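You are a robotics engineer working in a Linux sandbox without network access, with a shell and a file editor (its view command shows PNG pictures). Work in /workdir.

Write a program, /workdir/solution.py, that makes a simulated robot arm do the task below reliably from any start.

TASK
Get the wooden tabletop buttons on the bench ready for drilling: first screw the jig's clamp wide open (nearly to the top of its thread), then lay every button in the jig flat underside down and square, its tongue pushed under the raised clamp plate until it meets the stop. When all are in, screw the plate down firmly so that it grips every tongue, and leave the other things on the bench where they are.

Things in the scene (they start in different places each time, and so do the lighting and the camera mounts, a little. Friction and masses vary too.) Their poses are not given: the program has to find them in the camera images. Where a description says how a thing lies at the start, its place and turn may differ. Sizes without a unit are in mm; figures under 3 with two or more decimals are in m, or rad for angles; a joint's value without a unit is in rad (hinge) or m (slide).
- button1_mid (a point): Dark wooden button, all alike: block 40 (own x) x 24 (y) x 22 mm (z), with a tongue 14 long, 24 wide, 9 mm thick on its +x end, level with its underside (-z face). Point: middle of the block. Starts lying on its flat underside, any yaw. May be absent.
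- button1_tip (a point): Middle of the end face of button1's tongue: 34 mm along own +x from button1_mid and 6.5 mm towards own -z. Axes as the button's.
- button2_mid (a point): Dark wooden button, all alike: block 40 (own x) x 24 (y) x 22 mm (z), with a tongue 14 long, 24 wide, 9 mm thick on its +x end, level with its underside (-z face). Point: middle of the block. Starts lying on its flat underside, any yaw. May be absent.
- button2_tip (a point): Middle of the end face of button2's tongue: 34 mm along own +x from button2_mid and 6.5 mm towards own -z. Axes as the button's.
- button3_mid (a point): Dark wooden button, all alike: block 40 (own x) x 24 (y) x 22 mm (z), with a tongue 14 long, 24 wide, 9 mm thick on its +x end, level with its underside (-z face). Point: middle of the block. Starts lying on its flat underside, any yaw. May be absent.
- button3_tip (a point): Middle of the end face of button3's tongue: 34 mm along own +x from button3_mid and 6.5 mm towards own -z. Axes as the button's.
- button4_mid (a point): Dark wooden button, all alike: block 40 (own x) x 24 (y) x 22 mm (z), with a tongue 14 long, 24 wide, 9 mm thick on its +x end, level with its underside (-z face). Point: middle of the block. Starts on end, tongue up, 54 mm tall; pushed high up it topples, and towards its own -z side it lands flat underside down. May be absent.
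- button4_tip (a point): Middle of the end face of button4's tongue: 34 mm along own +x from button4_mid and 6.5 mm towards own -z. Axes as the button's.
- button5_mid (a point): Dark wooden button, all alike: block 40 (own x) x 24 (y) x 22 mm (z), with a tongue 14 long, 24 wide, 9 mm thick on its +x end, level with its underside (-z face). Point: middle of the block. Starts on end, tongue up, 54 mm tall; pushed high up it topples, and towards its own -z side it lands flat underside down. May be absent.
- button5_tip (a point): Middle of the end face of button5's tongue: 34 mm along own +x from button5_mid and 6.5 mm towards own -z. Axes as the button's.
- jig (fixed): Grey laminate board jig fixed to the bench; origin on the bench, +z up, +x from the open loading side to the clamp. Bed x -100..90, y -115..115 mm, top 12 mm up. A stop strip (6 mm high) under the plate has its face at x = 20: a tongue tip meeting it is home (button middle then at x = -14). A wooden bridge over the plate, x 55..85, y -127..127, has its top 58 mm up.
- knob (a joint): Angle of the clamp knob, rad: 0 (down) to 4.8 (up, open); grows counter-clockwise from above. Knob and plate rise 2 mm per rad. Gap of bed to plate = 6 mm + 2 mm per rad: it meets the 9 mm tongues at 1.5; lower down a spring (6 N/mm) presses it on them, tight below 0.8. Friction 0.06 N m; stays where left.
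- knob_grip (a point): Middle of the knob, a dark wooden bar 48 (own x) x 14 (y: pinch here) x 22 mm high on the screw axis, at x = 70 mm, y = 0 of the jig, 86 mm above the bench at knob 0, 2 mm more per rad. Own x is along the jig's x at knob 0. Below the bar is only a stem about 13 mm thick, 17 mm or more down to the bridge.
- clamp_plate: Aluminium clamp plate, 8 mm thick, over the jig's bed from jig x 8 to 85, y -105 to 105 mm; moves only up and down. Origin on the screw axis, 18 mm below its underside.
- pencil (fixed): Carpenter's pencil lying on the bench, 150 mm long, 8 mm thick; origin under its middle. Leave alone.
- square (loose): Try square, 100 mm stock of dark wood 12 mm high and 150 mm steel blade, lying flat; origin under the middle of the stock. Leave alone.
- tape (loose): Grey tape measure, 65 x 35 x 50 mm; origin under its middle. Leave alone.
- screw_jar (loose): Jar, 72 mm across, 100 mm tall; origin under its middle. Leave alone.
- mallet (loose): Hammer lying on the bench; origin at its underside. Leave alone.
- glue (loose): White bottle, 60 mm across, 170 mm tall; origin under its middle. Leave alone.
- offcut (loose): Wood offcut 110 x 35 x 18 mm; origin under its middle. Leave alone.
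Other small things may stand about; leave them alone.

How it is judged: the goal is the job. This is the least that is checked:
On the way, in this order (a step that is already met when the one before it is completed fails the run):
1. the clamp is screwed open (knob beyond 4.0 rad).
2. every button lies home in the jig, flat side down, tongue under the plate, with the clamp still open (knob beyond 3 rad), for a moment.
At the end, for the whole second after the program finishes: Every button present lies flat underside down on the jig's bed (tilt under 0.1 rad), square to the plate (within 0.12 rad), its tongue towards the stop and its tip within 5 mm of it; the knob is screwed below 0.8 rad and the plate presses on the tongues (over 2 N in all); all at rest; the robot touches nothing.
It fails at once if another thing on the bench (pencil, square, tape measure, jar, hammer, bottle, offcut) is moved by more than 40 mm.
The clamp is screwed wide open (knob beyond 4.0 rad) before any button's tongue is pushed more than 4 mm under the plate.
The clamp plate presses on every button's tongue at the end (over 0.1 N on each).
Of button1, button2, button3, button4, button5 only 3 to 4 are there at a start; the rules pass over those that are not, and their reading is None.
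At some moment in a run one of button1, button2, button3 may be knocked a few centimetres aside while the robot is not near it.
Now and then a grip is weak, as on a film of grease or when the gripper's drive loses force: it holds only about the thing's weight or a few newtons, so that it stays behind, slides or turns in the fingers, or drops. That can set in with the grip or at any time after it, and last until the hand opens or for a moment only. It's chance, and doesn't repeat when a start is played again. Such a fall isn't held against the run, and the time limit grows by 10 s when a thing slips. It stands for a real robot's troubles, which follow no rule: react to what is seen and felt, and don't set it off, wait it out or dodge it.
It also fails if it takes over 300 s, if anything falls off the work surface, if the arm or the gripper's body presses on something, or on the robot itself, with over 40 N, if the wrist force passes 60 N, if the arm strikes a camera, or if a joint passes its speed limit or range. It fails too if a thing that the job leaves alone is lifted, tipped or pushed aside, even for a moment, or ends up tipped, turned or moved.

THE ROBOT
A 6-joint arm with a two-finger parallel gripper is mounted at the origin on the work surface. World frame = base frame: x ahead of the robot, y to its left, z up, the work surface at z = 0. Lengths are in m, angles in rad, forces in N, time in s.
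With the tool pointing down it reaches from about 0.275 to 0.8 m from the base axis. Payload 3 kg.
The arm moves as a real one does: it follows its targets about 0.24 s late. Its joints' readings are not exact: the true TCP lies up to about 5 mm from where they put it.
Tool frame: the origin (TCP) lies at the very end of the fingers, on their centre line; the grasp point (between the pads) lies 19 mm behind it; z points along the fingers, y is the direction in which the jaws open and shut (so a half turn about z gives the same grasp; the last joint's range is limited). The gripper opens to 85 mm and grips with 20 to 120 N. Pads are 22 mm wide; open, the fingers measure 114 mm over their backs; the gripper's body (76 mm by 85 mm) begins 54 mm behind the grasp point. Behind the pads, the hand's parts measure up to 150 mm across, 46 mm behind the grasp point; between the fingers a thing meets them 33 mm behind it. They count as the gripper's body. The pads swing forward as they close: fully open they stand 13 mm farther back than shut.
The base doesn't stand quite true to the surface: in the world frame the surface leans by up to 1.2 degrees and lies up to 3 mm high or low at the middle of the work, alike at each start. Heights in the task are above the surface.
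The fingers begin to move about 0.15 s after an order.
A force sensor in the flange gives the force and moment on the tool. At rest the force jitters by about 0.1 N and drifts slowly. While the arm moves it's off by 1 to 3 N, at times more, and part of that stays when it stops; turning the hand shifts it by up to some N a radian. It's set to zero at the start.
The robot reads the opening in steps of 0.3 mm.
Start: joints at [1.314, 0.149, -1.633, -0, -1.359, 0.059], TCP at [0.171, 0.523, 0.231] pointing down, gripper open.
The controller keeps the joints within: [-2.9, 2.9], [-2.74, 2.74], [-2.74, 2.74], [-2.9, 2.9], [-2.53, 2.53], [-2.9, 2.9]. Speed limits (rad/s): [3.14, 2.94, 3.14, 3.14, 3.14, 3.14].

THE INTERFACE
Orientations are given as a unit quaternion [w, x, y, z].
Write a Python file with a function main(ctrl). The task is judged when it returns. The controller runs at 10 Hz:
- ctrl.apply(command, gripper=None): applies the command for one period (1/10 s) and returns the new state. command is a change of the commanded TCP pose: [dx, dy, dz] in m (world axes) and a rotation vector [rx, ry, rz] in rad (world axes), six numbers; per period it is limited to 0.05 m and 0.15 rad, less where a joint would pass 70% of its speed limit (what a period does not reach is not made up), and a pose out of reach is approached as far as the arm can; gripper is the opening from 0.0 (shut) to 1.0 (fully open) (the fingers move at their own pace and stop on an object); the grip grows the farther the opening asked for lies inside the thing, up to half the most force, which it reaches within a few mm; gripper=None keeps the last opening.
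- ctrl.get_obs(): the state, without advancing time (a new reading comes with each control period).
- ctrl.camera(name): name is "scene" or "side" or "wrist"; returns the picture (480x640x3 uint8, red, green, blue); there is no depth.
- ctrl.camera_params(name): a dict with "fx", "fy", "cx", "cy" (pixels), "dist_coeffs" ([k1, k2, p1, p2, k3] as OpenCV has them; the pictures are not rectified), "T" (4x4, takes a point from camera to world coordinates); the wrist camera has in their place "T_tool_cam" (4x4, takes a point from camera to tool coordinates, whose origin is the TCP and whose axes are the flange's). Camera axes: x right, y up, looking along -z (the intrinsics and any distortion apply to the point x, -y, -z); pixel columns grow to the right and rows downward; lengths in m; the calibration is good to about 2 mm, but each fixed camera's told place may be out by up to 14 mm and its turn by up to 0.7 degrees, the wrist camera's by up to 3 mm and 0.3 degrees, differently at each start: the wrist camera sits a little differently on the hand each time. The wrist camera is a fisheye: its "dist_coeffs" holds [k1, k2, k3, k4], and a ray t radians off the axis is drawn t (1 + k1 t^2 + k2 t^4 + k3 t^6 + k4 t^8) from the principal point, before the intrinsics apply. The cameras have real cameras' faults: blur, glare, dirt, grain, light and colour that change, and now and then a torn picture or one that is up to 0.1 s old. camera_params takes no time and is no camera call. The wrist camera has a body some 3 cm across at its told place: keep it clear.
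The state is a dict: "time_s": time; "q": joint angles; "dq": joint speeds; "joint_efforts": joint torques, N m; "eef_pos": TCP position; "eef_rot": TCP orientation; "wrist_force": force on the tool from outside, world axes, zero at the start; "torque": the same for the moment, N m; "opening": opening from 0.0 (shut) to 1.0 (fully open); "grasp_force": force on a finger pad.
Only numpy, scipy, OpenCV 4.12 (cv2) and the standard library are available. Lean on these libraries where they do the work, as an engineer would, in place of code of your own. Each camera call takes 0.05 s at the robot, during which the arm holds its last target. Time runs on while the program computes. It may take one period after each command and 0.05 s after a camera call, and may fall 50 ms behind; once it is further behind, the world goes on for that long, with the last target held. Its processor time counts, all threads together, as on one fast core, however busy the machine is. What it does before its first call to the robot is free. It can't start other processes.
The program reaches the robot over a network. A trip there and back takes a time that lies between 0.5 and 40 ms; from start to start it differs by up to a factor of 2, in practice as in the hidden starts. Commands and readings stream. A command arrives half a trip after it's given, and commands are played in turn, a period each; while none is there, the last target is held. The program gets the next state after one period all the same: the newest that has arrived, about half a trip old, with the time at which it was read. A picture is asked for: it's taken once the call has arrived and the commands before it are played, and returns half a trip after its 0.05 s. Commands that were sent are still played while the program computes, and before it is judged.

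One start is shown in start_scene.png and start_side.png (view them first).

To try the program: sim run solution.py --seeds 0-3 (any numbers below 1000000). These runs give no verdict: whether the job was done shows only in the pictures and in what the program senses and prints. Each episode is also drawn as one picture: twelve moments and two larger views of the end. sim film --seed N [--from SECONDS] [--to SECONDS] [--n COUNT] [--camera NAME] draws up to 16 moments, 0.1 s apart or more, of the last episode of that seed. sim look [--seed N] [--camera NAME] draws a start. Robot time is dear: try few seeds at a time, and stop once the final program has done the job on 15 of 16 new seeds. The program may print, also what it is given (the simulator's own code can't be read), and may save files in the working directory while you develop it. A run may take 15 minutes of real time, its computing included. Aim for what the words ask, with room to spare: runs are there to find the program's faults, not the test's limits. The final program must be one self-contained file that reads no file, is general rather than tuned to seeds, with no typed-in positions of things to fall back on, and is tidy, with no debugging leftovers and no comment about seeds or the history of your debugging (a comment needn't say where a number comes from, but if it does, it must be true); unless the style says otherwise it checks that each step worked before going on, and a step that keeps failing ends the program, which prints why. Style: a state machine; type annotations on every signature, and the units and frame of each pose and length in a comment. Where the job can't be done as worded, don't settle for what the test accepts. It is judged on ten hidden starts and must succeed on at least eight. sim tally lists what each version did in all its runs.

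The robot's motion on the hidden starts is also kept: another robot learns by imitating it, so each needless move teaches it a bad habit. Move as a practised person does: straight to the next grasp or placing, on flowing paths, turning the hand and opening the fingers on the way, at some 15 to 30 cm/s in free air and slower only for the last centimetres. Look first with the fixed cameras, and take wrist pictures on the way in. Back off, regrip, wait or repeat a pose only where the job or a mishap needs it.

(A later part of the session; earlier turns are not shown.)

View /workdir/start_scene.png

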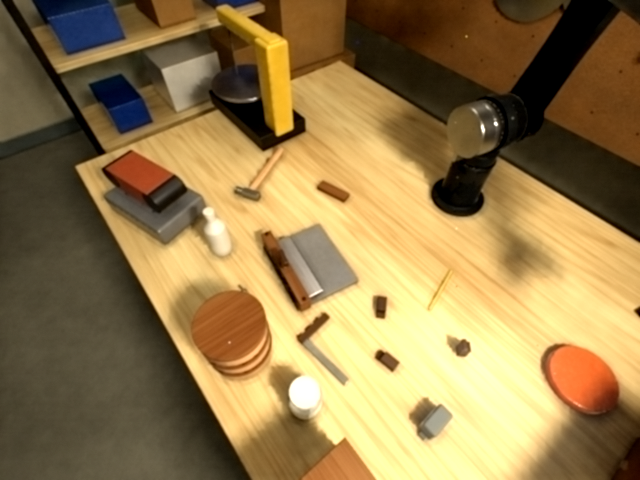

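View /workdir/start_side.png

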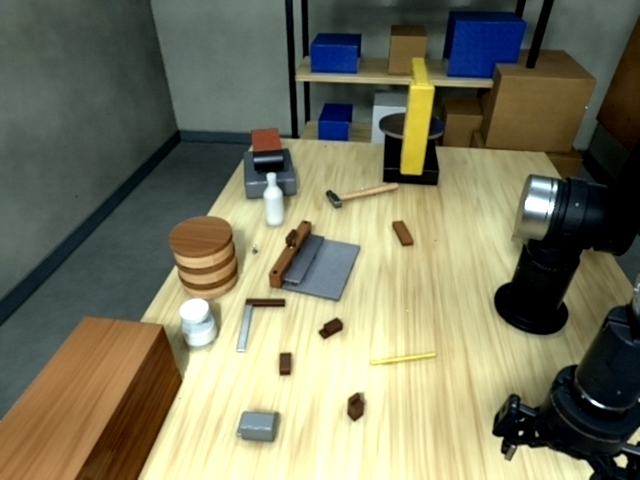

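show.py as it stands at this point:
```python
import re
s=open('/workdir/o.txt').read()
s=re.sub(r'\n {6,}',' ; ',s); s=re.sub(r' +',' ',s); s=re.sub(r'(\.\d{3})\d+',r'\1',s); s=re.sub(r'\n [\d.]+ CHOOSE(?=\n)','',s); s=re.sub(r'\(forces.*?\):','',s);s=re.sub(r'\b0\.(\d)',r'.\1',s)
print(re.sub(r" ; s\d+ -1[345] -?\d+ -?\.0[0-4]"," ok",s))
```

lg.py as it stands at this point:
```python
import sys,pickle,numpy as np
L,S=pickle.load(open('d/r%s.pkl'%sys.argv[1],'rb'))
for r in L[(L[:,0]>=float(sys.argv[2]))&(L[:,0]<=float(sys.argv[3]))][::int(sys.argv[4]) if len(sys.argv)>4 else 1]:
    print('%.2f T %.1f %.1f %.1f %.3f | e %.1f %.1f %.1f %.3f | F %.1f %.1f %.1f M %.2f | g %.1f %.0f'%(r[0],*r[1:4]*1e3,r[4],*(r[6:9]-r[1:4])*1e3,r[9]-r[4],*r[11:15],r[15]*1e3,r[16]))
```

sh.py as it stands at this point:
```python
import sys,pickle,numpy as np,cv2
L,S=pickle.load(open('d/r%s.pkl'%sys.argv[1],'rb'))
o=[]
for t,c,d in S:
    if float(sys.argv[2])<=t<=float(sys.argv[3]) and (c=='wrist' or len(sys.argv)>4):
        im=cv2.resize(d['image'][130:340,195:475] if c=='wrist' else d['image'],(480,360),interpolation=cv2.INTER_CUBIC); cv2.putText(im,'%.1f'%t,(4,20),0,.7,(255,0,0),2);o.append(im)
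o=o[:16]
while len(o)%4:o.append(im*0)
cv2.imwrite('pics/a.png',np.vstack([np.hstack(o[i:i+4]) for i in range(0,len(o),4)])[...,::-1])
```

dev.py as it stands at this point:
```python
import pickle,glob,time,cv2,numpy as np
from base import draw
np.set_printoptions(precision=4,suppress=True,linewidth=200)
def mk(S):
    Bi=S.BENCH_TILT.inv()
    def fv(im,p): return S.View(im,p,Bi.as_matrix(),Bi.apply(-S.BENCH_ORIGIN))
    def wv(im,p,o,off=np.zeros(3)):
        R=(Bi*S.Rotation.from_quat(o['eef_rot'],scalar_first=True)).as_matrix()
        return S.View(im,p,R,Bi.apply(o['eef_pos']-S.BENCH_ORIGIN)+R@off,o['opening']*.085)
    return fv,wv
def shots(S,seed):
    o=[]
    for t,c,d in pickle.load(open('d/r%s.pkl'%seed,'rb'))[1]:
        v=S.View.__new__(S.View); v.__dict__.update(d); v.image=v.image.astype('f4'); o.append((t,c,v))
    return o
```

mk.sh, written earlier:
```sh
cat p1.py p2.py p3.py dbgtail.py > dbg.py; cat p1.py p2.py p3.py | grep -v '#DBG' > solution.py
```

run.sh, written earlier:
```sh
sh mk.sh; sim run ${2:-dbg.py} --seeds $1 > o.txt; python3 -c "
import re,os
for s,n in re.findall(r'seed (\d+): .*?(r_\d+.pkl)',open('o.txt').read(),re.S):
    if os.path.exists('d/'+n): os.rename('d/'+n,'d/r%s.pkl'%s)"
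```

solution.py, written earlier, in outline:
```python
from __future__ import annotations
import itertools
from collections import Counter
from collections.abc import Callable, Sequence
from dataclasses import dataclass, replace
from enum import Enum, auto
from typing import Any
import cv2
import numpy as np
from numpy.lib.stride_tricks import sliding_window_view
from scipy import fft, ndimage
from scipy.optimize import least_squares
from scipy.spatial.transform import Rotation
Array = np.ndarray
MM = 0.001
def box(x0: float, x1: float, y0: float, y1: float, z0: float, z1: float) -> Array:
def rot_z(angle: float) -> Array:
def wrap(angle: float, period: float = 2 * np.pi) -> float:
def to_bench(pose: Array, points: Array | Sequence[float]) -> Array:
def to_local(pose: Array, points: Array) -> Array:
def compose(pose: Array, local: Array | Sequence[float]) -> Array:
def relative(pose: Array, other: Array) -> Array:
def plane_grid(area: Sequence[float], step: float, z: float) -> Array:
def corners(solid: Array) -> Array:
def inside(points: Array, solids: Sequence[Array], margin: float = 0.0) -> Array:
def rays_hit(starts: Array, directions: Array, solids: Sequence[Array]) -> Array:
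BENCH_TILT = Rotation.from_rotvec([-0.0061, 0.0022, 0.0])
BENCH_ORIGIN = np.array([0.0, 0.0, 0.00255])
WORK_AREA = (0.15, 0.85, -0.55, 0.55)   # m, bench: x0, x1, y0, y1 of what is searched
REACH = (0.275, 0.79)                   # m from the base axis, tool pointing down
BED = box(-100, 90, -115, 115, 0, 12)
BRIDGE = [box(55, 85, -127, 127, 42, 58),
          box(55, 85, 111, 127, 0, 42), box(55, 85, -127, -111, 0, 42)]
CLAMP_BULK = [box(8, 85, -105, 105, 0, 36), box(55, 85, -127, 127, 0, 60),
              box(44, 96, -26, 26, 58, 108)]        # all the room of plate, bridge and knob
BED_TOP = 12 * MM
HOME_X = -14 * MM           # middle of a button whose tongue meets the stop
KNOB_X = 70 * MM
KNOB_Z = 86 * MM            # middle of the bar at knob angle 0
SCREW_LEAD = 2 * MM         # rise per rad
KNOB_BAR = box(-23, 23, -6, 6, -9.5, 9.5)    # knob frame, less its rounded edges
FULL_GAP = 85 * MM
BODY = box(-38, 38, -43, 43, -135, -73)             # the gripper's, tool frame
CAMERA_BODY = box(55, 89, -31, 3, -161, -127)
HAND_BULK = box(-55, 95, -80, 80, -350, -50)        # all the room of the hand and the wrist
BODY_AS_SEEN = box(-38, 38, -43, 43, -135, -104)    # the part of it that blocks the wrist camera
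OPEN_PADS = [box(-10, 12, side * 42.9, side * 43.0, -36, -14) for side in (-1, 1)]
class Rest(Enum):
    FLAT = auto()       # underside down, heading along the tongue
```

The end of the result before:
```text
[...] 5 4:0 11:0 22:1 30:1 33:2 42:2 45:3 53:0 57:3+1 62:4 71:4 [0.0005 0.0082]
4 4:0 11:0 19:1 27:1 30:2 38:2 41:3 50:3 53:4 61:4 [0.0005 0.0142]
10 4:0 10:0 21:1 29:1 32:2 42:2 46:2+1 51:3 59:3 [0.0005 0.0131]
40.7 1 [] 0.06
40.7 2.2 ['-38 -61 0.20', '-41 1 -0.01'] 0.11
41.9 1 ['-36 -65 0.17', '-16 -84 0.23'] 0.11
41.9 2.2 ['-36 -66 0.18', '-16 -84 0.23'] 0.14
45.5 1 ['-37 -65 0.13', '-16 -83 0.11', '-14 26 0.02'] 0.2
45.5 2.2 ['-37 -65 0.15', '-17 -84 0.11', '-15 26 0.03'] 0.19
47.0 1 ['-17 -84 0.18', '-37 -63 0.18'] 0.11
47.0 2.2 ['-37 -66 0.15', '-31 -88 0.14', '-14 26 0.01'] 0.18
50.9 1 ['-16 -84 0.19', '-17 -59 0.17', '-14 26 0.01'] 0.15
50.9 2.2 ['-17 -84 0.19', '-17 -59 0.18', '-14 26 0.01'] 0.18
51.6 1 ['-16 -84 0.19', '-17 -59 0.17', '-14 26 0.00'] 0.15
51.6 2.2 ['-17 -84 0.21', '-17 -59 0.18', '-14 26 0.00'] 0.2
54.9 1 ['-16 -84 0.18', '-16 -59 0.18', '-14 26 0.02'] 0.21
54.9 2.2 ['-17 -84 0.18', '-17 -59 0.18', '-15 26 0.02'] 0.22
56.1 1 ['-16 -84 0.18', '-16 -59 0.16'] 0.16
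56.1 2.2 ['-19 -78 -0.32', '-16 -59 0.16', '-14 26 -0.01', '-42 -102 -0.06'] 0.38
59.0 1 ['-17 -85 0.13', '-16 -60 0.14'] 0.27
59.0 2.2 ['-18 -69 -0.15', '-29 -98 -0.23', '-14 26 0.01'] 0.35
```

```bash
cd /workdir && sh run.sh 307,329; python3 show.py; cat > inj4.py <<'E'
_loc=Job.locate; N=[0]
def loc(self,e,s):
    f=_loc(self,e,s)
    if f and f.rest is Rest.FLAT and len(self.seated)==1 and not f.on_bed() and not N[0]: N[0]=1; f.pose[3]+=np.pi; print('FLIP')
    return f
Job.locate=loc
E
cat dbg.py inj4.py > i4.py; sh run.sh 314 i4.py; python3 show.py
```

```text
seed 307: ran (79.38 s, 2.96 s of it while the program computed)
 peaks  {'wrist_N': 25.55, 'joint_speed': .55}
 printed:
 r_885566.pkl
 .0 SURVEY ; | [ .572 -.186 -0. .177] | .967 | [-.000 -.002 -.000] | END 570 157 -1.68 q0.85 | FLAT 487 322 .10 q0.84 | END 473 124 -1.99 q0.82 | FLAT 533 220 -2.72 q0.82 | FLAT 561 405 .21 q0.70 ; jig [ .576 -.217 .000 .176] .63 ; knob 1.57 .7 .56
 4.6 OPEN_CLAMP ; grip 13.7 10 ; knob 4.54 4.29 .23
 11.3 INSPECT ; support .49/.42 END 477 93 -1.99 q0.82 -> END 478 106 -2.07 q0.59 ; cost .0
 15.1 TOPPLE
 16.2 INSPECT ; support .46/.42 FLAT 463 79 -2.07 q0.59 -> FLAT 464 79 -2.07 q0.62 ; cost .0
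 17.1 LOAD ; grip 23.4 22 ; short 1.3
 23.4 CHECK ok
 23.4 INSPECT ; support .54/.42 END 576 139 -1.68 q0.85 -> END 577 139 -1.72 q0.73 ; cost .0
 26.4 TOPPLE
 27.5 INSPECT ; support .41/.42 support .46/.60 support .53/.42 FLAT 572 108 -1.72 q0.73 -> FLAT 572 109 -1.74 q0.70 ; cost .0
 28.3 LOAD ; grip 23.4 22 ok ; short .8
 35.0 CHECK ok ok ok
 35.0 INSPECT ; support .38/.54 surprise None ; support .38/.54 support .46/.61 support .47/.42 FLAT 539 202 -2.72 q0.82 -> FLAT 543 205 -2.73 q0.58 ; cost .0
 39.5 LOAD ; grip 23.4 21 ; inhand [ .002 -.000 -0. .028] .44 ok ok ; short 13.2
 A button has met the plate with its back end; turning it round.
 46.6 LOAD ; grip 23.4 22 ok ok ok ok ; short -2.3
 57.8 CHECK ok ok ok ok ok
 57.8 INSPECT ; support .48/.50 surprise None ; support .37/.59 support .48/.50 support .58/.42 FLAT 498 307 .10 q0.84 -> FLAT 497 307 .12 q0.70 ; cost .0
 61.9 LOAD ; grip 23.4 22 ok ; s0 -15 -29 .06 ok ; short -.6
 69.4 CHECK ok ; s0 -14 -28 -.06 ok ok ok ok ok
 69.5 CHOOSE ; 
 70.1 CLOSE_CLAMP ; grip 13.7 10 ; knob .37 .35 .4 ok ok ok ok
 Done: all buttons lie home and the clamp is tight.
seed 329: stopped at 131.78 s: the program stopped with an error, or used up its computing time (131.78 s, 16.16 s of it while the program computed)
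 peaks  {'wrist_N': 32.09, 'joint_speed': .5}
 printed:
 Traceback (most recent call last): ; File "/workdir/dbg.py", line 1833, in main ; finally: pickle.dump((np.array(LOG),SHOTS),open('/workdir/d/'+n,'wb')) ; ~~~~~~~~~~~^^^^^^^^^^^^^^^^^^^^^^^^^^^^^^^^^^^^^^^^^^^^^^^^^^
 OSError: [Errno 27] File too large
 r_879033.pkl
 .0 SURVEY ; | [ .599 -.164 -0. .208 ] | 1.432 | [ .001 -.001 .000] | END 407 264 -.42 q0.88 | FLAT 479 305 -1.15 q0.88 | FLAT 643 263 2.30 q0.87 | END 469 72 -.42 q0.86 | FLAT 567 -401 -1.26 q0.77 ; jig [ .595 -.182 .000 .208] .54 ; knob 1.57 1.44 .39
 4.6 OPEN_CLAMP ; grip 13.7 12 ; knob 4.55 4.53 .56
 10.7 INSPECT ; support .48/.42 END 465 54 -.42 q0.86 -> END 465 57 -.49 q0.58 ; cost .0
 13.4 TOPPLE
 14.6 INSPECT ; support .53/.42 FLAT 492 42 -.49 q0.58 -> FLAT 492 42 -.50 q0.56 ; cost .0
 15.3 LOAD ; grip 23.4 22 ; short -.6
 21.4 CHECK ok
 21.5 INSPECT ; support .68/.50 FLAT 640 248 2.30 q0.87 -> FLAT 641 251 2.35 q0.79 ; cost .0
 24.9 LOAD ; grip 23.4 22 ok ; short -1.1
 32.3 CHECK ok ok
 32.3 INSPECT ; support .51/.42 END 405 251 -.42 q0.88 -> END 404 251 -.46 q0.60 ; cost .0
 35.3 TOPPLE
 36.5 INSPECT ; support .63/.42 FLAT 431 237 -.46 q0.60 -> FLAT 431 237 -.46 q0.71 ; cost .0
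 37.2 LOAD ; grip 23.4 22 ; s0 -38 -61 .16 ; s0 -42 0 .01 ; s0 -36 -66 .17 ; s0 -16 -84 .23 ; short -.1
 45.9 CHECK ; s0 -38 -65 .12 ; s0 -16 -84 .10 ok
 46.0 INSPECT ; s0 -36 -65 .14 ; s0 -17 -85 .20 ok ; FLAT 572 -254 .33 q0.00 -> FLAT 574 -253 .35 q0.00 ; cost 1.0
 47.4 RESEAT ; grip 23.9 13
 51.8 INSPECT ; s0 -17 -87 .16 ; s0 -38 -30 -.02 ok ; FLAT 566 -215 .21 q0.00 -> FLAT 565 -220 .19 q0.00 ; cost .0
 52.5 NUDGE ; short -.3
 56.8 CHECK ; s0 -17 -87 .17 ok ok
 56.9 INSPECT ; s0 -17 -87 .18 ; s0 -18 -88 .17 ok ok ; FLAT 597 -271 .38 q0.00 -> FLAT 597 -271 .39 q0.00 ; cost 1.0
 58.1 RESEAT ; grip 23.6 8
 61.9 INSPECT ; s0 -36 -79 -.06 ; s0 -37 -80 -.05 ok ok ; FLAT 590 -263 .21 q0.00 -> FLAT 577 -267 .15 q0.00 ; cost .0
 62.7 NUDGE ; short -.2
 67.4 CHECK ok ok ok
 67.5 INSPECT ; surprise None ; support .27/.60 surprise None ; FLAT 475 292 -1.15 q0.88 -> None
 72.6 SEARCH ; | FLAT 292 -351 2.20 q0.38 | LEFT 312 512 .94 q0.37 | FLAT 242 -621 .84 q0.24
 72.9 SEARCH ; | FLAT 475 288 -1.15 q0.86 | LEFT 313 514 .94 q0.37 | END 402 120 1.57 q0.33 | FLAT 699 75 1.57 q0.32 ok ok ok
 77.5 INSPECT ; surprise None ; surprise None ; support .20/.60 FLAT 475 288 -1.15 q0.86 -> None
 82.1 SEARCH ; | LEFT 312 512 .94 q0.37 | FLAT 290 -357 2.20 q0.37 | FLAT 280 -536 -2.09 q0.23
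 82.6 SEARCH ; | FLAT 475 288 -1.15 q0.86 | LEFT 313 514 .94 q0.38 | LEFT 394 118 2.72 q0.35 | FLAT 701 74 1.68 q0.33 ok ok ok
 87.2 INSPECT ; surprise None ; surprise None ; support .27/.60 FLAT 475 288 -1.15 q0.86 -> None
 91.7 SEARCH ; | FLAT 289 -356 2.20 q0.37 | LEFT 312 512 .94 q0.37 | FLAT 275 -542 .73 q0.23
 92.2 SEARCH ; | FLAT 475 288 -1.15 q0.87 | LEFT 313 514 .94 q0.38 | FLAT 700 75 1.68 q0.33 | END 403 120 1.57 q0.32 ok ok ok
 97.1 INSPECT ; surprise None ; support .25/.60 surprise None ; support .25/.60 FLAT 475 288 -1.15 q0.87 -> None
 101.8 SEARCH ; | LEFT 315 517 .94 q0.38 | FLAT 290 -357 2.20 q0.37 | FLAT 277 -544 .84 q0.24
 102.4 SEARCH ; | FLAT 475 288 -1.15 q0.86 | LEFT 313 514 .94 q0.42 | BACK 572 401 -.31 q0.40 | FLAT 373 -418 -.21 q0.28 ok ok ok
 107.5 INSPECT ; surprise None ; surprise None ; support .19/.60 FLAT 475 288 -1.15 q0.86 -> None
 112.2 SEARCH ; | FLAT 289 -356 2.20 q0.38 | LEFT 313 517 .94 q0.37 | FLAT 277 -544 .84 q0.25
 112.8 SEARCH ; | FLAT 475 288 -1.15 q0.86 | LEFT 313 514 .94 q0.38 | LEFT 394 118 2.72 q0.34 | FLAT 700 76 1.68 q0.33 ok ok ok
 117.1 INSPECT ; surprise None ; support .24/.60 surprise None ; FLAT 475 288 -1.15 q0.86 -> None
 121.9 SEARCH ; | LEFT 313 517 .94 q0.38 | LEFT 286 -347 -1.26 q0.36 | FLAT 277 -544 .84 q0.24
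 122.2 SEARCH ; | FLAT 475 288 -1.15 q0.86 | LEFT 313 514 .94 q0.38 | FLAT 701 74 1.68 q0.32 | RIGHT 590 362 -.21 q0.31 ok ok ok
 127.0 INSPECT ; surprise None ; support .25/.60 surprise None ; support .26/.60 FLAT 475 288 -1.15 q0.86 -> None
 Stopped: step SEARCH keeps failing.
seed 307 drawn, picture: /workdir/pics/film_101_307.png
seed 329 drawn, picture: /workdir/pics/film_101_329.png
2 run

seed 314: ran (78.97 s, 2.27 s of it while the program computed)
 peaks  {'wrist_N': 28.92, 'joint_speed': .48}
 printed:
 r_896836.pkl
 .0 SURVEY ; | [ .464 -.125 -0. -.133] | .658 | [.000 .001 .002] | FLAT 655 82 -.94 q0.89 | FLAT 459 163 -1.05 q0.89 | END 586 277 1.05 q0.77 | FLAT 506 359 .84 q0.70 | FLAT 299 -246 -1.36 q0.55 ; jig [ .461 -.137 -.000 -.150] .67 ; knob 1.57 .62 .75
 4.3 OPEN_CLAMP ; grip 13.7 10 ; knob 4.54 4.53 .61
 10.9 INSPECT ; support .67/.50 FLAT 652 70 -.94 q0.89 -> FLAT 653 72 -.98 q0.76 ; cost .0
 13.8 LOAD ; grip 23.4 22 ; short -.6
 20.8 CHECK ok
 20.9 INSPECT ; support .68/.50FLIP ; FLAT 458 152 -1.05 q0.89 -> FLAT 457 153 2.08 q0.73 ; cost .0
 23.2 LOAD ; grip 23.4 22 ; jig .47 ; jig .5 ok ; short -2.6
 33.1 CHECK ok ; s0 -19 -26 .00 ok ; s0 -20 -26 .00
 A loaded button is not seen to lie home.
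 33.7 INSPECT ok ; s0 -20 -26 .00 ; FLAT 438 -160 -.15 q0.00 -> FLAT 438 -160 -.15 q0.00 ; cost .0
 34.5 NUDGE ; short 9.8
 A button has met the plate with its back end; turning it round.
 37.6 LOAD ; grip 24.1 51 ; jig .48 ; jig .48 ; inhand [-.000 -.000 -0. .005] .58 ok ok ; short -.9
 49.0 CHECK ok ok
 49.0 INSPECT ; surprise None ; FLAT 505 348 .84 q0.70 -> None
 52.1 INSPECT ; support .63/.60 END 584 266 1.05 q0.77 -> END 584 267 1.00 q0.64 ; cost 158.048
 54.4 STAGE ; grip 23.4 26 ok ok
 61.9 INSPECT ; support .66/.42 END 387 -100 -.15 q0.64 -> END 385 -99 -.16 q0.78 ; cost .0
 62.8 TOPPLE
 63.9 INSPECT ok ok ; s0 -50 26 -.01 ; FLAT 416 -104 -.16 q0.78 -> FLAT 416 -104 -.16 q0.00 ; cost .0
 64.5 NUDGE ; short -.3
 69.2 CHECK ok ok ok
 69.3 CHOOSE ; | FLAT 610 285 -1.26 q0.47
 70.2 CLOSE_CLAMP ; grip 13.7 11 ; knob .37 .35 .72 ok ok ok
 Done: all buttons lie home and the clamp is tight.
seed 314 drawn, picture: /workdir/pics/film_102_314.png
1 run
```

```bash
cd /workdir && sim film --seed 329 --from 69.5 --to 72.5 --n 4 --camera wrist; sim film --seed 314 --from 51 --to 58 --n 8 --camera wrist; sim film --seed 314 --from 53 --to 58 --n 4 --camera side; python3 lg.py 314 30 33 2; python3 lg.py 314 54 58 2; sim tally | tail -8; python3 -c "
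import cv2,glob,os,numpy as np
f=sorted(glob.glob('pics/part_*'),key=os.path.getmtime)[-3:]
a=[cv2.imread(x) for x in f]; cv2.imwrite('pics/a.png',np.vstack([cv2.resize(x,(1200,x.shape[0]*1200//x.shape[1])) for x in a]))"
```

View /workdir/pics/a.png

```text
picture: /workdir/pics/part_2_329.png
picture: /workdir/pics/part_3_314.png
picture: /workdir/pics/part_4_314.png
30.12 T 396.0 -153.6 56.8 -0.150 | e -1.2 1.0 2.6 0.001 | F 0.1 3.9 0.4 M -0.03 | g 23.4 22
30.32 T 407.0 -155.3 41.2 -0.150 | e -11.9 2.4 15.6 -0.000 | F -0.2 4.2 1.0 M -0.01 | g 23.4 22
30.52 T 419.5 -157.1 24.5 -0.150 | e -14.3 1.3 19.5 -0.003 | F -0.5 3.9 0.2 M -0.03 | g 23.4 22
30.72 T 425.4 -158.0 19.6 -0.150 | e -10.0 -0.7 8.8 -0.006 | F 0.1 4.0 0.2 M -0.03 | g 23.4 22
30.92 T 432.2 -159.1 18.4 -0.150 | e -8.7 0.3 3.2 -0.003 | F -0.3 3.1 -0.2 M -0.02 | g 23.4 22
31.12 T 439.6 -160.2 18.4 -0.150 | e -8.5 1.3 1.4 -0.001 | F -0.3 4.4 0.1 M -0.02 | g 23.4 22
31.32 T 443.2 -160.7 18.4 -0.150 | e -4.7 0.9 0.8 0.000 | F -0.2 3.3 0.2 M -0.02 | g 23.4 22
31.52 T 444.8 -161.0 18.4 -0.150 | e -1.6 0.4 0.5 0.000 | F 0.0 4.0 0.2 M -0.03 | g 23.4 22
31.72 T 446.3 -161.2 18.4 -0.150 | e -0.8 0.3 0.6 0.000 | F -0.6 3.3 -0.3 M -0.03 | g 23.4 22
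31.92 T 447.4 -161.4 18.4 -0.150 | e -0.9 0.4 0.6 -0.000 | F 0.0 3.3 0.3 M -0.03 | g 23.4 22
32.12 T 447.5 -161.4 18.4 -0.150 | e -0.8 0.4 0.4 -0.000 | F -3.3 3.6 1.9 M 0.00 | g 23.4 22
32.32 T 447.5 -161.4 18.4 -0.150 | e 0.1 0.3 0.7 0.000 | F 0.0 3.8 0.9 M -0.02 | g 34.0 0
32.52 T 445.5 -161.1 28.4 -0.150 | e 2.1 -0.0 -9.3 0.000 | F 0.2 3.8 1.1 M -0.02 | g 34.0 0
32.72 T 440.1 -160.3 55.9 -0.150 | e 4.7 -0.1 -29.7 -0.000 | F -0.1 4.3 -0.6 M -0.03 | g 34.0 0
32.92 T 436.1 -159.7 75.9 -0.150 | e 6.8 -0.5 -23.2 -0.000 | F 0.2 3.5 0.3 M -0.02 | g 34.0 0
54.02 T 569.1 240.3 78.0 1.047 | e 0.8 4.0 9.4 -0.000 | F 0.5 0.9 1.3 M 0.01 | g 40.1 0
54.23 T 569.1 240.3 78.0 1.047 | e 0.3 1.4 2.8 0.000 | F -0.7 0.8 0.2 M -0.00 | g 40.1 0
54.58 T 569.1 240.3 80.9 1.047 | e 0.1 0.5 -2.0 -0.000 | F -0.5 1.2 0.8 M -0.01 | g 40.1 0
54.77 T 569.1 240.3 104.0 1.047 | e -0.1 0.4 -25.1 -0.000 | F 0.2 1.5 0.9 M -0.01 | g 40.1 0
54.98 T 574.2 249.3 127.1 1.031 | e -8.1 -10.2 -32.3 0.016 | F -0.5 1.9 -0.3 M -0.01 | g 40.1 0
55.17 T 583.1 265.2 112.7 1.003 | e -6.5 -19.6 9.8 0.022 | F -0.2 1.0 0.8 M -0.00 | g 40.1 0
55.38 T 584.4 267.4 82.3 0.999 | e -2.7 -8.0 34.3 0.008 | F -0.5 0.8 0.9 M 0.01 | g 40.1 0
55.58 T 584.4 267.4 67.3 0.999 | e 0.5 -0.7 22.9 0.002 | F -0.5 1.9 0.4 M 0.00 | g 40.1 0
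55.77 T 584.4 267.4 39.8 0.999 | e 2.1 1.3 32.3 0.000 | F 0.7 0.8 1.9 M 0.01 | g 40.1 0
55.98 T 584.4 267.4 24.4 0.999 | e 0.6 0.7 21.8 -0.000 | F 0.6 0.5 0.1 M 0.00 | g 40.1 0
56.17 T 584.4 267.4 21.7 0.999 | e -0.1 0.4 7.3 -0.000 | F 0.3 1.7 -0.4 M 0.02 | g 40.1 0
56.38 T 584.4 267.4 21.7 0.999 | e 0.1 0.5 2.2 -0.000 | F 0.1 1.0 0.3 M -0.00 | g 40.1 0
56.58 T 584.4 267.4 21.7 0.999 | e 0.1 0.7 1.2 -0.000 | F -1.1 0.9 4.1 M 0.01 | g 23.6 24
56.77 T 584.4 267.4 24.3 0.999 | e 0.1 0.6 -1.4 -0.000 | F -1.4 0.9 6.5 M -0.01 | g 23.4 26
56.98 T 584.4 267.4 44.9 0.999 | e 0.1 0.6 -22.0 -0.000 | F -1.3 1.3 6.6 M -0.01 | g 23.4 26
57.17 T 584.4 267.4 75.9 0.999 | e -4.6 -2.0 -40.8 -0.000 | F -1.2 0.6 -1.2 M -0.00 | g 23.4 26
57.38 T 584.4 267.4 106.8 0.999 | e -0.7 -0.1 -37.1 -0.001 | F -0.5 2.2 0.4 M 0.00 | g 23.4 26
57.58 T 576.8 252.0 127.4 0.951 | e 7.0 15.2 -26.5 0.044 | F 0.4 1.4 0.2 M 0.00 | g 23.4 26
57.77 T 555.9 209.7 130.0 0.819 | e 22.9 48.8 -3.9 0.136 | F 1.0 2.6 0.1 M 0.01 | g 23.4 26
57.98 T 533.2 163.5 130.0 0.676 | e 25.5 57.6 2.7 0.170 | F 1.9 3.1 0.7 M 0.02 | g 23.4 26
version 19, solution.py: 8 runs, on seeds 200-207; peak wrist force 28 N, highest fall 4 mm, largest shift of a thing to be left alone 0 mm
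version 20, dbg.py: 1 runs, on seeds 205; peak wrist force 24 N, highest fall 4 mm, largest shift of a thing to be left alone 0 mm
version 21, sv.py: 31 runs, on seeds 205,300-329; peak wrist force 1 N, highest fall 0 mm, largest shift of a thing to be left alone 0 mm
version 22, i3.py: 4 runs, on seeds 307-308,311,329; peak wrist force 1 N, highest fall 0 mm, largest shift of a thing to be left alone 0 mm
version 23, dbg.py: 4 runs, on seeds 205,307,328-329; peak wrist force 63 N, highest fall 4 mm, largest shift of a thing to be left alone 0 mm
version 24, dbg.py: 2 runs, on seeds 307,329; peak wrist force 32 N, highest fall 3 mm, largest shift of a thing to be left alone 0 mm
version 25, i4.py: 1 runs, on seeds 314; peak wrist force 29 N, highest fall 2 mm, largest shift of a thing to be left alone 0 mm
The program as it stands hasn't run.
```

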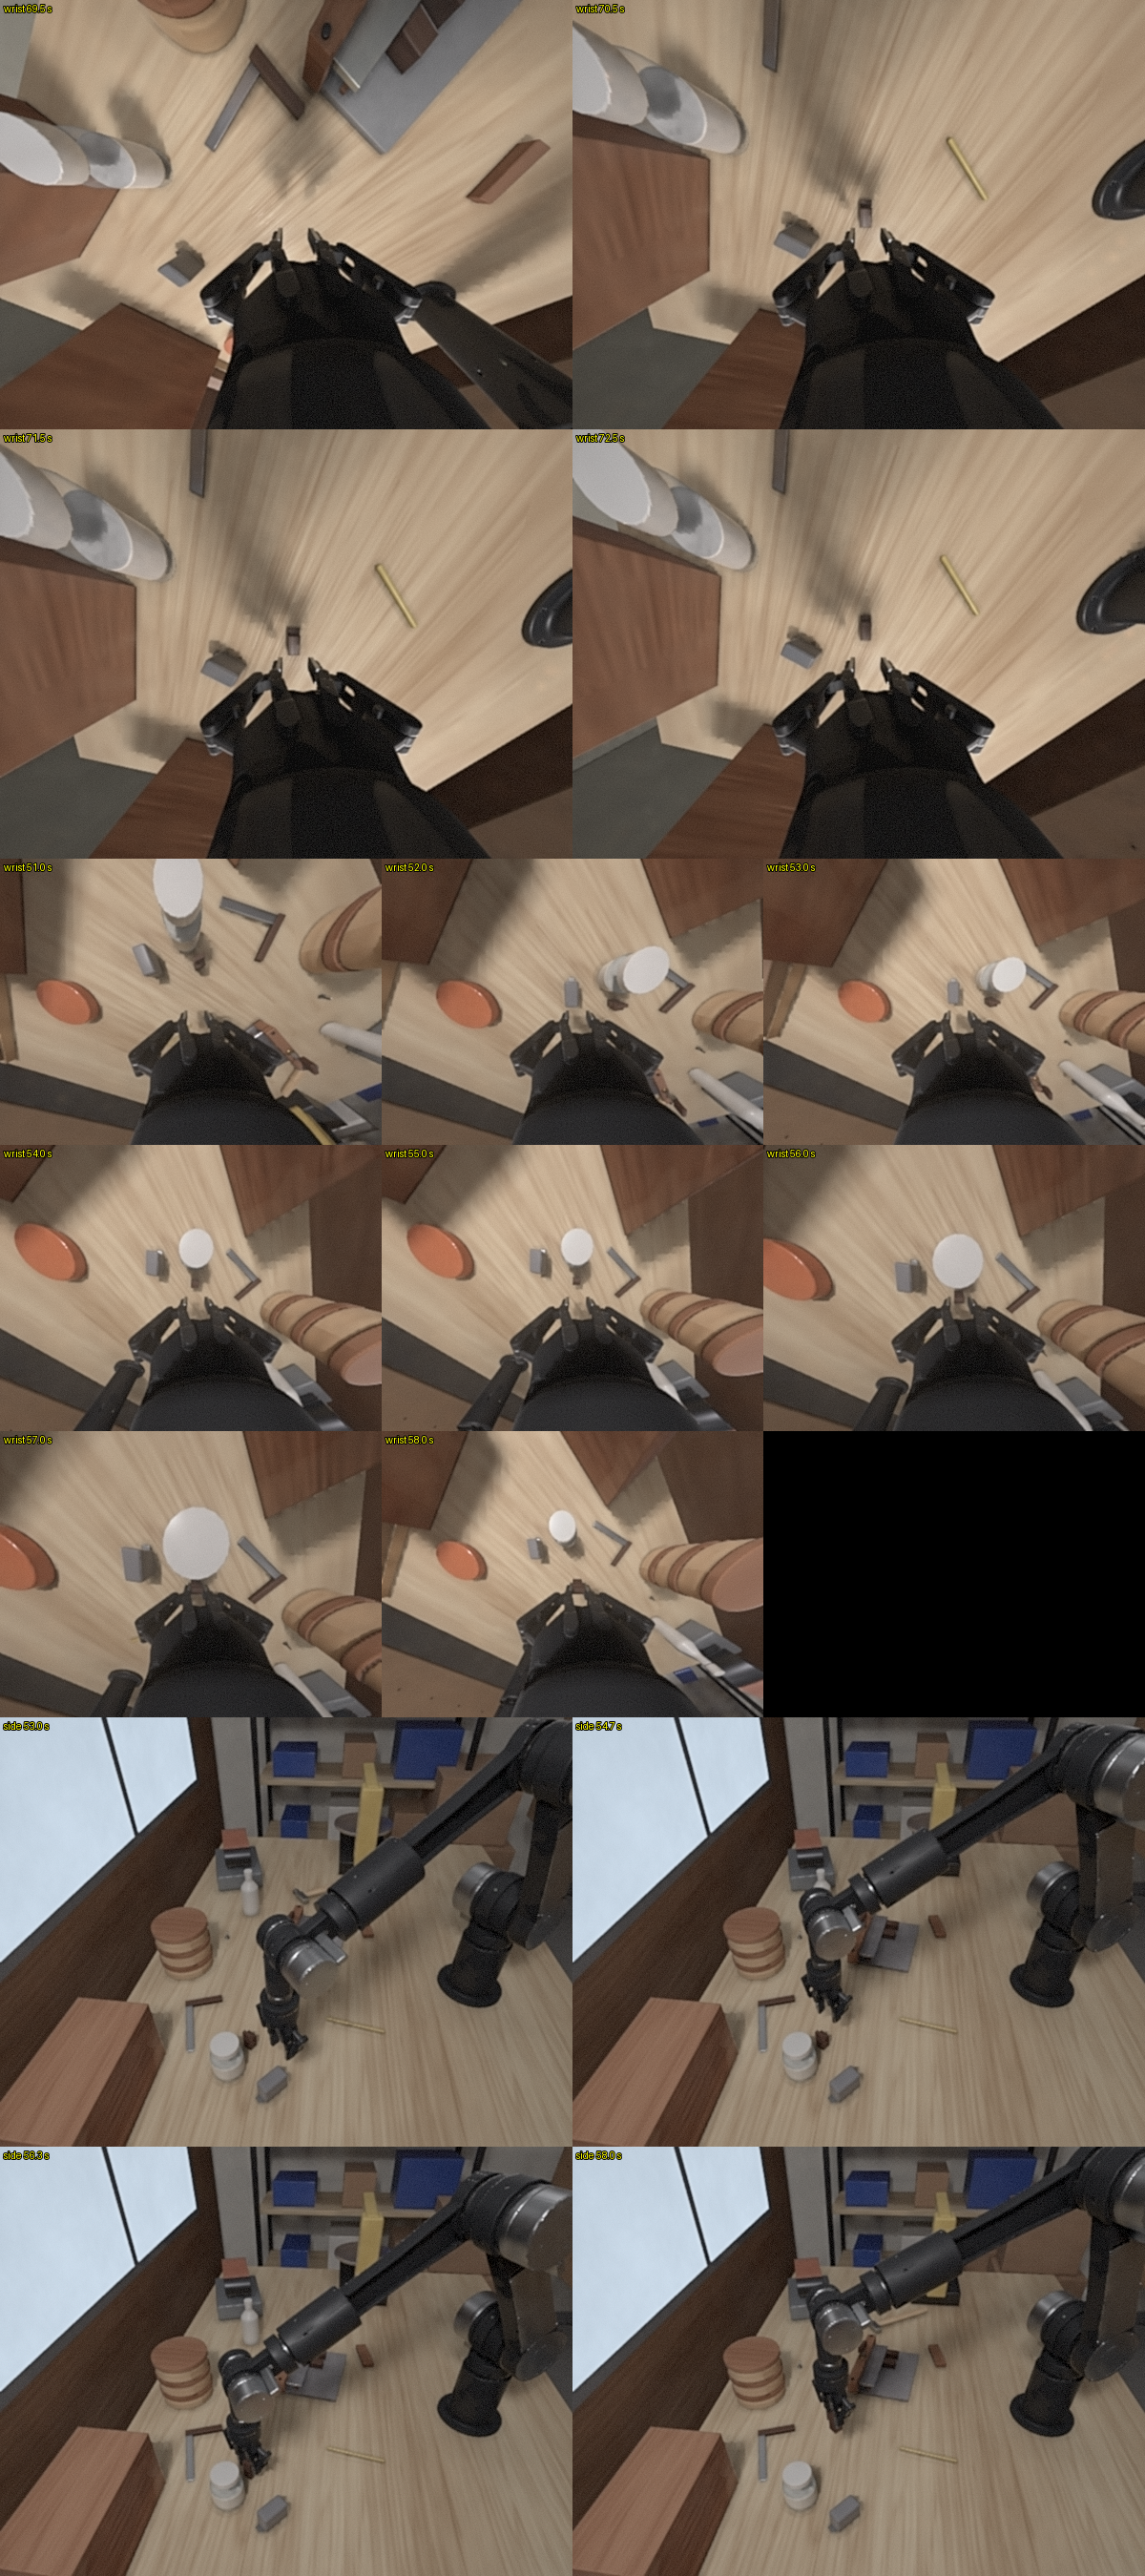

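```bash
cd /workdir && sed -i 's/np.array(LOG),SHOTS)/np.array(LOG),SHOTS[:58])/' dbgtail.py; sh mk.sh; cat > inj3.py <<'E'
def _main(ctrl):
    J=Job(ctrl); J.survey()
    J.button=J.loose[1]; print(J.inspect())
E
cat dbg.py inj3.py > i3.py; sh run.sh 329 i3.py; python3 show.py; python3 sh.py 329 5 30
```

View /workdir/pics/a.png

```text
seed 329: ran (10.27 s, .74 s of it while the program computed)
 peaks  {'wrist_N': 1.18, 'joint_speed': .18}
 printed:
 r_879033.pkl ; | [ .599 -.164 -0. .208 ] | 1.432 | [ .001 -.001 .000] | END 407 264 -.42 q0.88 | FLAT 479 305 -1.15 q0.88 | FLAT 643 263 2.30 q0.87 | END 469 72 -.42 q0.86 | FLAT 567 -401 -1.26 q0.77 ; jig [ .595 -.182 .000 .208] .54 ; knob 1.57 1.44 .39 ; surprise None ; support .37/.58 surprise None ; support .37/.58 FLAT 475 287 -1.15 q0.88 -> None
 State.SEARCH
seed 329 drawn, picture: /workdir/pics/film_103_329.png
1 run
```

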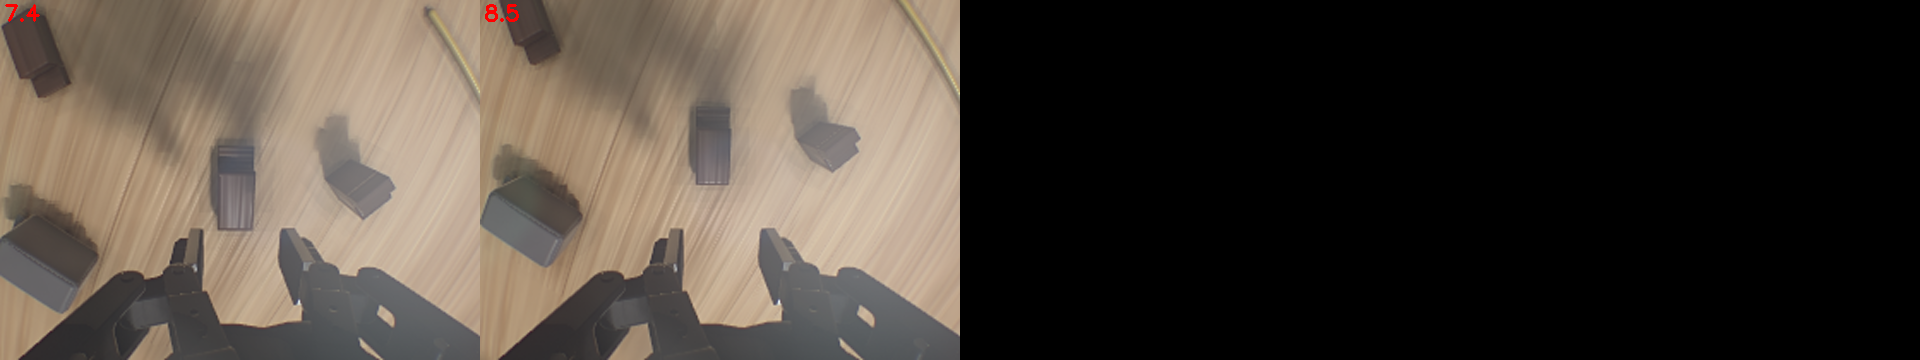

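```bash
cd /workdir && cat > t22.py <<'E'
from dev import *
import solution as S
from solution import *
from multiprocessing import Pool
def one(seed):
    o=[]
    for t,c,v in shots(S,seed):
        if c!='wrist' or not .053<v.origin[2]<.063 or v.origin[1]<0 or abs(v.hand[1][1,1])<.017: continue
        yaw=np.arctan2(v.turn[1,0],v.turn[0,0]); e=compose(np.r_[v.origin[:2],0,yaw],[.016,0,0,0]); r=[]
        t0=time.time()
        for p in (e,compose(e,[.014,0,0,np.pi])):
          for oc in (True,False):
            f,s=fit_outline(v,BUTTON[Rest.FLAT],p,[.014,.014,0,.3],1.5*MM,oc); r.append((f,s))
        dt=time.time()-t0
        b=find_again([v],np.array([.5,-.4,0,0]),[],UPRIGHT,Button(Rest.FLAT,e),True,.42)
        o.append('%s %.0f fwd %.2f %.2f rev %.2f %.2f | %s'%(seed,t,*[x[1] for x in r],None if b is None else '%.2f %s'%(b.quality,(relative(b.pose,r[0][0])[[0,1,3]]*[1e3,1e3,100]).round())))
    return o
print('\n'.join(sum(Pool(4).map(one,['205a',205,'307a',307,329,'329a',328,314,*range(100,108)]),[])))
E
OMP_NUM_THREADS=1 python3 t22.py
```

```text
205a 20 fwd 0.71 0.70 rev 0.59 0.54 | 0.68 [-0. -0.  0.]
205a 32 fwd 0.53 0.53 rev 0.36 0.36 | 0.67 [ 1. -0.  0.]
205a 51 fwd 0.17 0.16 rev 0.15 0.14 | None
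205 14 fwd 0.72 0.71 rev 0.60 0.55 | 0.74 [-0.  0. -0.]
205 26 fwd 0.24 0.24 rev 0.28 0.26 | None
205 39 fwd 0.47 0.44 rev 0.36 0.36 | 0.68 [ 6.  0. -1.]
307a 17 fwd 0.47 0.46 rev 0.42 0.38 | 0.62 [-0. -0.  0.]
307a 28 fwd 0.53 0.51 rev 0.45 0.40 | 0.69 [ 0.  0. -0.]
307a 39 fwd 0.33 0.32 rev 0.46 0.28 | None
307a 67 fwd 0.48 0.44 rev 0.38 0.34 | 0.61 [0. 0. 0.]
307 17 fwd 0.46 0.46 rev 0.44 0.40 | 0.61 [-0. -0. -0.]
307 28 fwd 0.53 0.51 rev 0.45 0.40 | 0.69 [-0. -0.  0.]
307 38 fwd 0.32 0.30 rev 0.46 0.28 | None
307 61 fwd 0.48 0.45 rev 0.39 0.34 | 0.61 [ 0. -0.  0.]
329 7 fwd 0.56 0.52 rev 0.50 0.45 | 0.63 [ 45.  69. -70.]
329a 15 fwd 0.53 0.50 rev 0.46 0.40 | 0.55 [ 0.  0. -0.]
329a 37 fwd 0.56 0.53 rev 0.52 0.49 | 0.71 [4. 0. 0.]
328 15 fwd 0.74 0.74 rev 0.72 0.72 | 0.78 [0. 0. 0.]
328 26 fwd 0.68 0.76 rev 0.73 0.72 | 0.72 [-5. -0.  0.]
328 36 fwd 0.48 0.50 rev 0.46 0.51 | 0.73 [-15.  11. 185.]
328 47 fwd 0.60 0.60 rev 0.52 0.54 | 0.66 [ -8.   8. 154.]
314 14 fwd 0.67 0.64 rev 0.54 0.50 | 0.76 [ 0.  0. -0.]
314 23 fwd 0.68 0.64 rev 0.55 0.50 | 0.74 [0. 0. 0.]
314 52 fwd 0.32 0.32 rev 0.31 0.32 | 0.75 [ 23.  91. -18.]
100 16 fwd 0.58 0.55 rev 0.47 0.44 | 0.63 [-0.  0.  0.]
100 28 fwd 0.62 0.59 rev 0.53 0.47 | 0.80 [ 0.  0. -0.]
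100 45 fwd 0.58 0.56 rev 0.45 0.41 | 0.77 [-0. -0. -0.]
101 13 fwd 0.75 0.75 rev 0.66 0.62 | 0.82 [ 0. -0.  0.]
101 25 fwd 0.70 0.69 rev 0.59 0.59 | 0.75 [-0. -0. -0.]
101 35 fwd 0.34 0.29 rev 0.25 0.28 | 0.64 [ 19.  10. -56.]
101 38 fwd 0.74 0.72 rev 0.63 0.60 | 0.79 [ 0. -0.  0.]
101 50 fwd 0.72 0.72 rev 0.63 0.58 | 0.74 [ 0. -0. -0.]
102 23 fwd 0.23 0.21 rev 0.25 0.24 | 0.59 [30. -0. -1.]
102 24 fwd 0.63 0.59 rev 0.53 0.50 | 0.69 [ 0. -0.  0.]
102 35 fwd 0.66 0.63 rev 0.54 0.50 | 0.74 [-0.  0. -0.]
103 14 fwd 0.71 0.68 rev 0.60 0.55 | 0.82 [ 0. -0. -0.]
103 25 fwd 0.73 0.70 rev 0.58 0.54 | 0.84 [ 0. -0. -0.]
103 45 fwd 0.73 0.72 rev 0.61 0.56 | 0.84 [ 0. -0.  0.]
104 14 fwd 0.62 0.59 rev 0.48 0.51 | 0.70 [ 0. -0.  0.]
104 23 fwd 0.61 0.59 rev 0.53 0.51 | 0.76 [ 0. -0.  0.]
104 36 fwd 0.63 0.60 rev 0.52 0.48 | 0.68 [-0. -0.  0.]
105 15 fwd 0.78 0.75 rev 0.66 0.61 | 0.78 [-0. -0. -0.]
105 26 fwd 0.76 0.75 rev 0.66 0.62 | 0.76 [-0. -0.  0.]
105 36 fwd 0.35 0.36 rev 0.34 0.33 | 0.64 [-14. -26.   2.]
105 40 fwd 0.73 0.73 rev 0.61 0.63 | 0.67 [-0.  0.  0.]
105 52 fwd 0.77 0.75 rev 0.63 0.60 | 0.82 [0. 0. 0.]
106 16 fwd 0.79 0.77 rev 0.58 0.54 | 0.79 [-0. -0.  0.]
106 27 fwd 0.76 0.76 rev 0.63 0.60 | 0.80 [-0.  0. -0.]
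107 14 fwd 0.78 0.76 rev 0.62 0.58 | 0.87 [-0. -0.  0.]
107 26 fwd 0.77 0.75 rev 0.65 0.61 | 0.86 [0. 0. 0.]
107 49 fwd 0.77 0.75 rev 0.65 0.62 | 0.86 [-0. -0.  0.]
```

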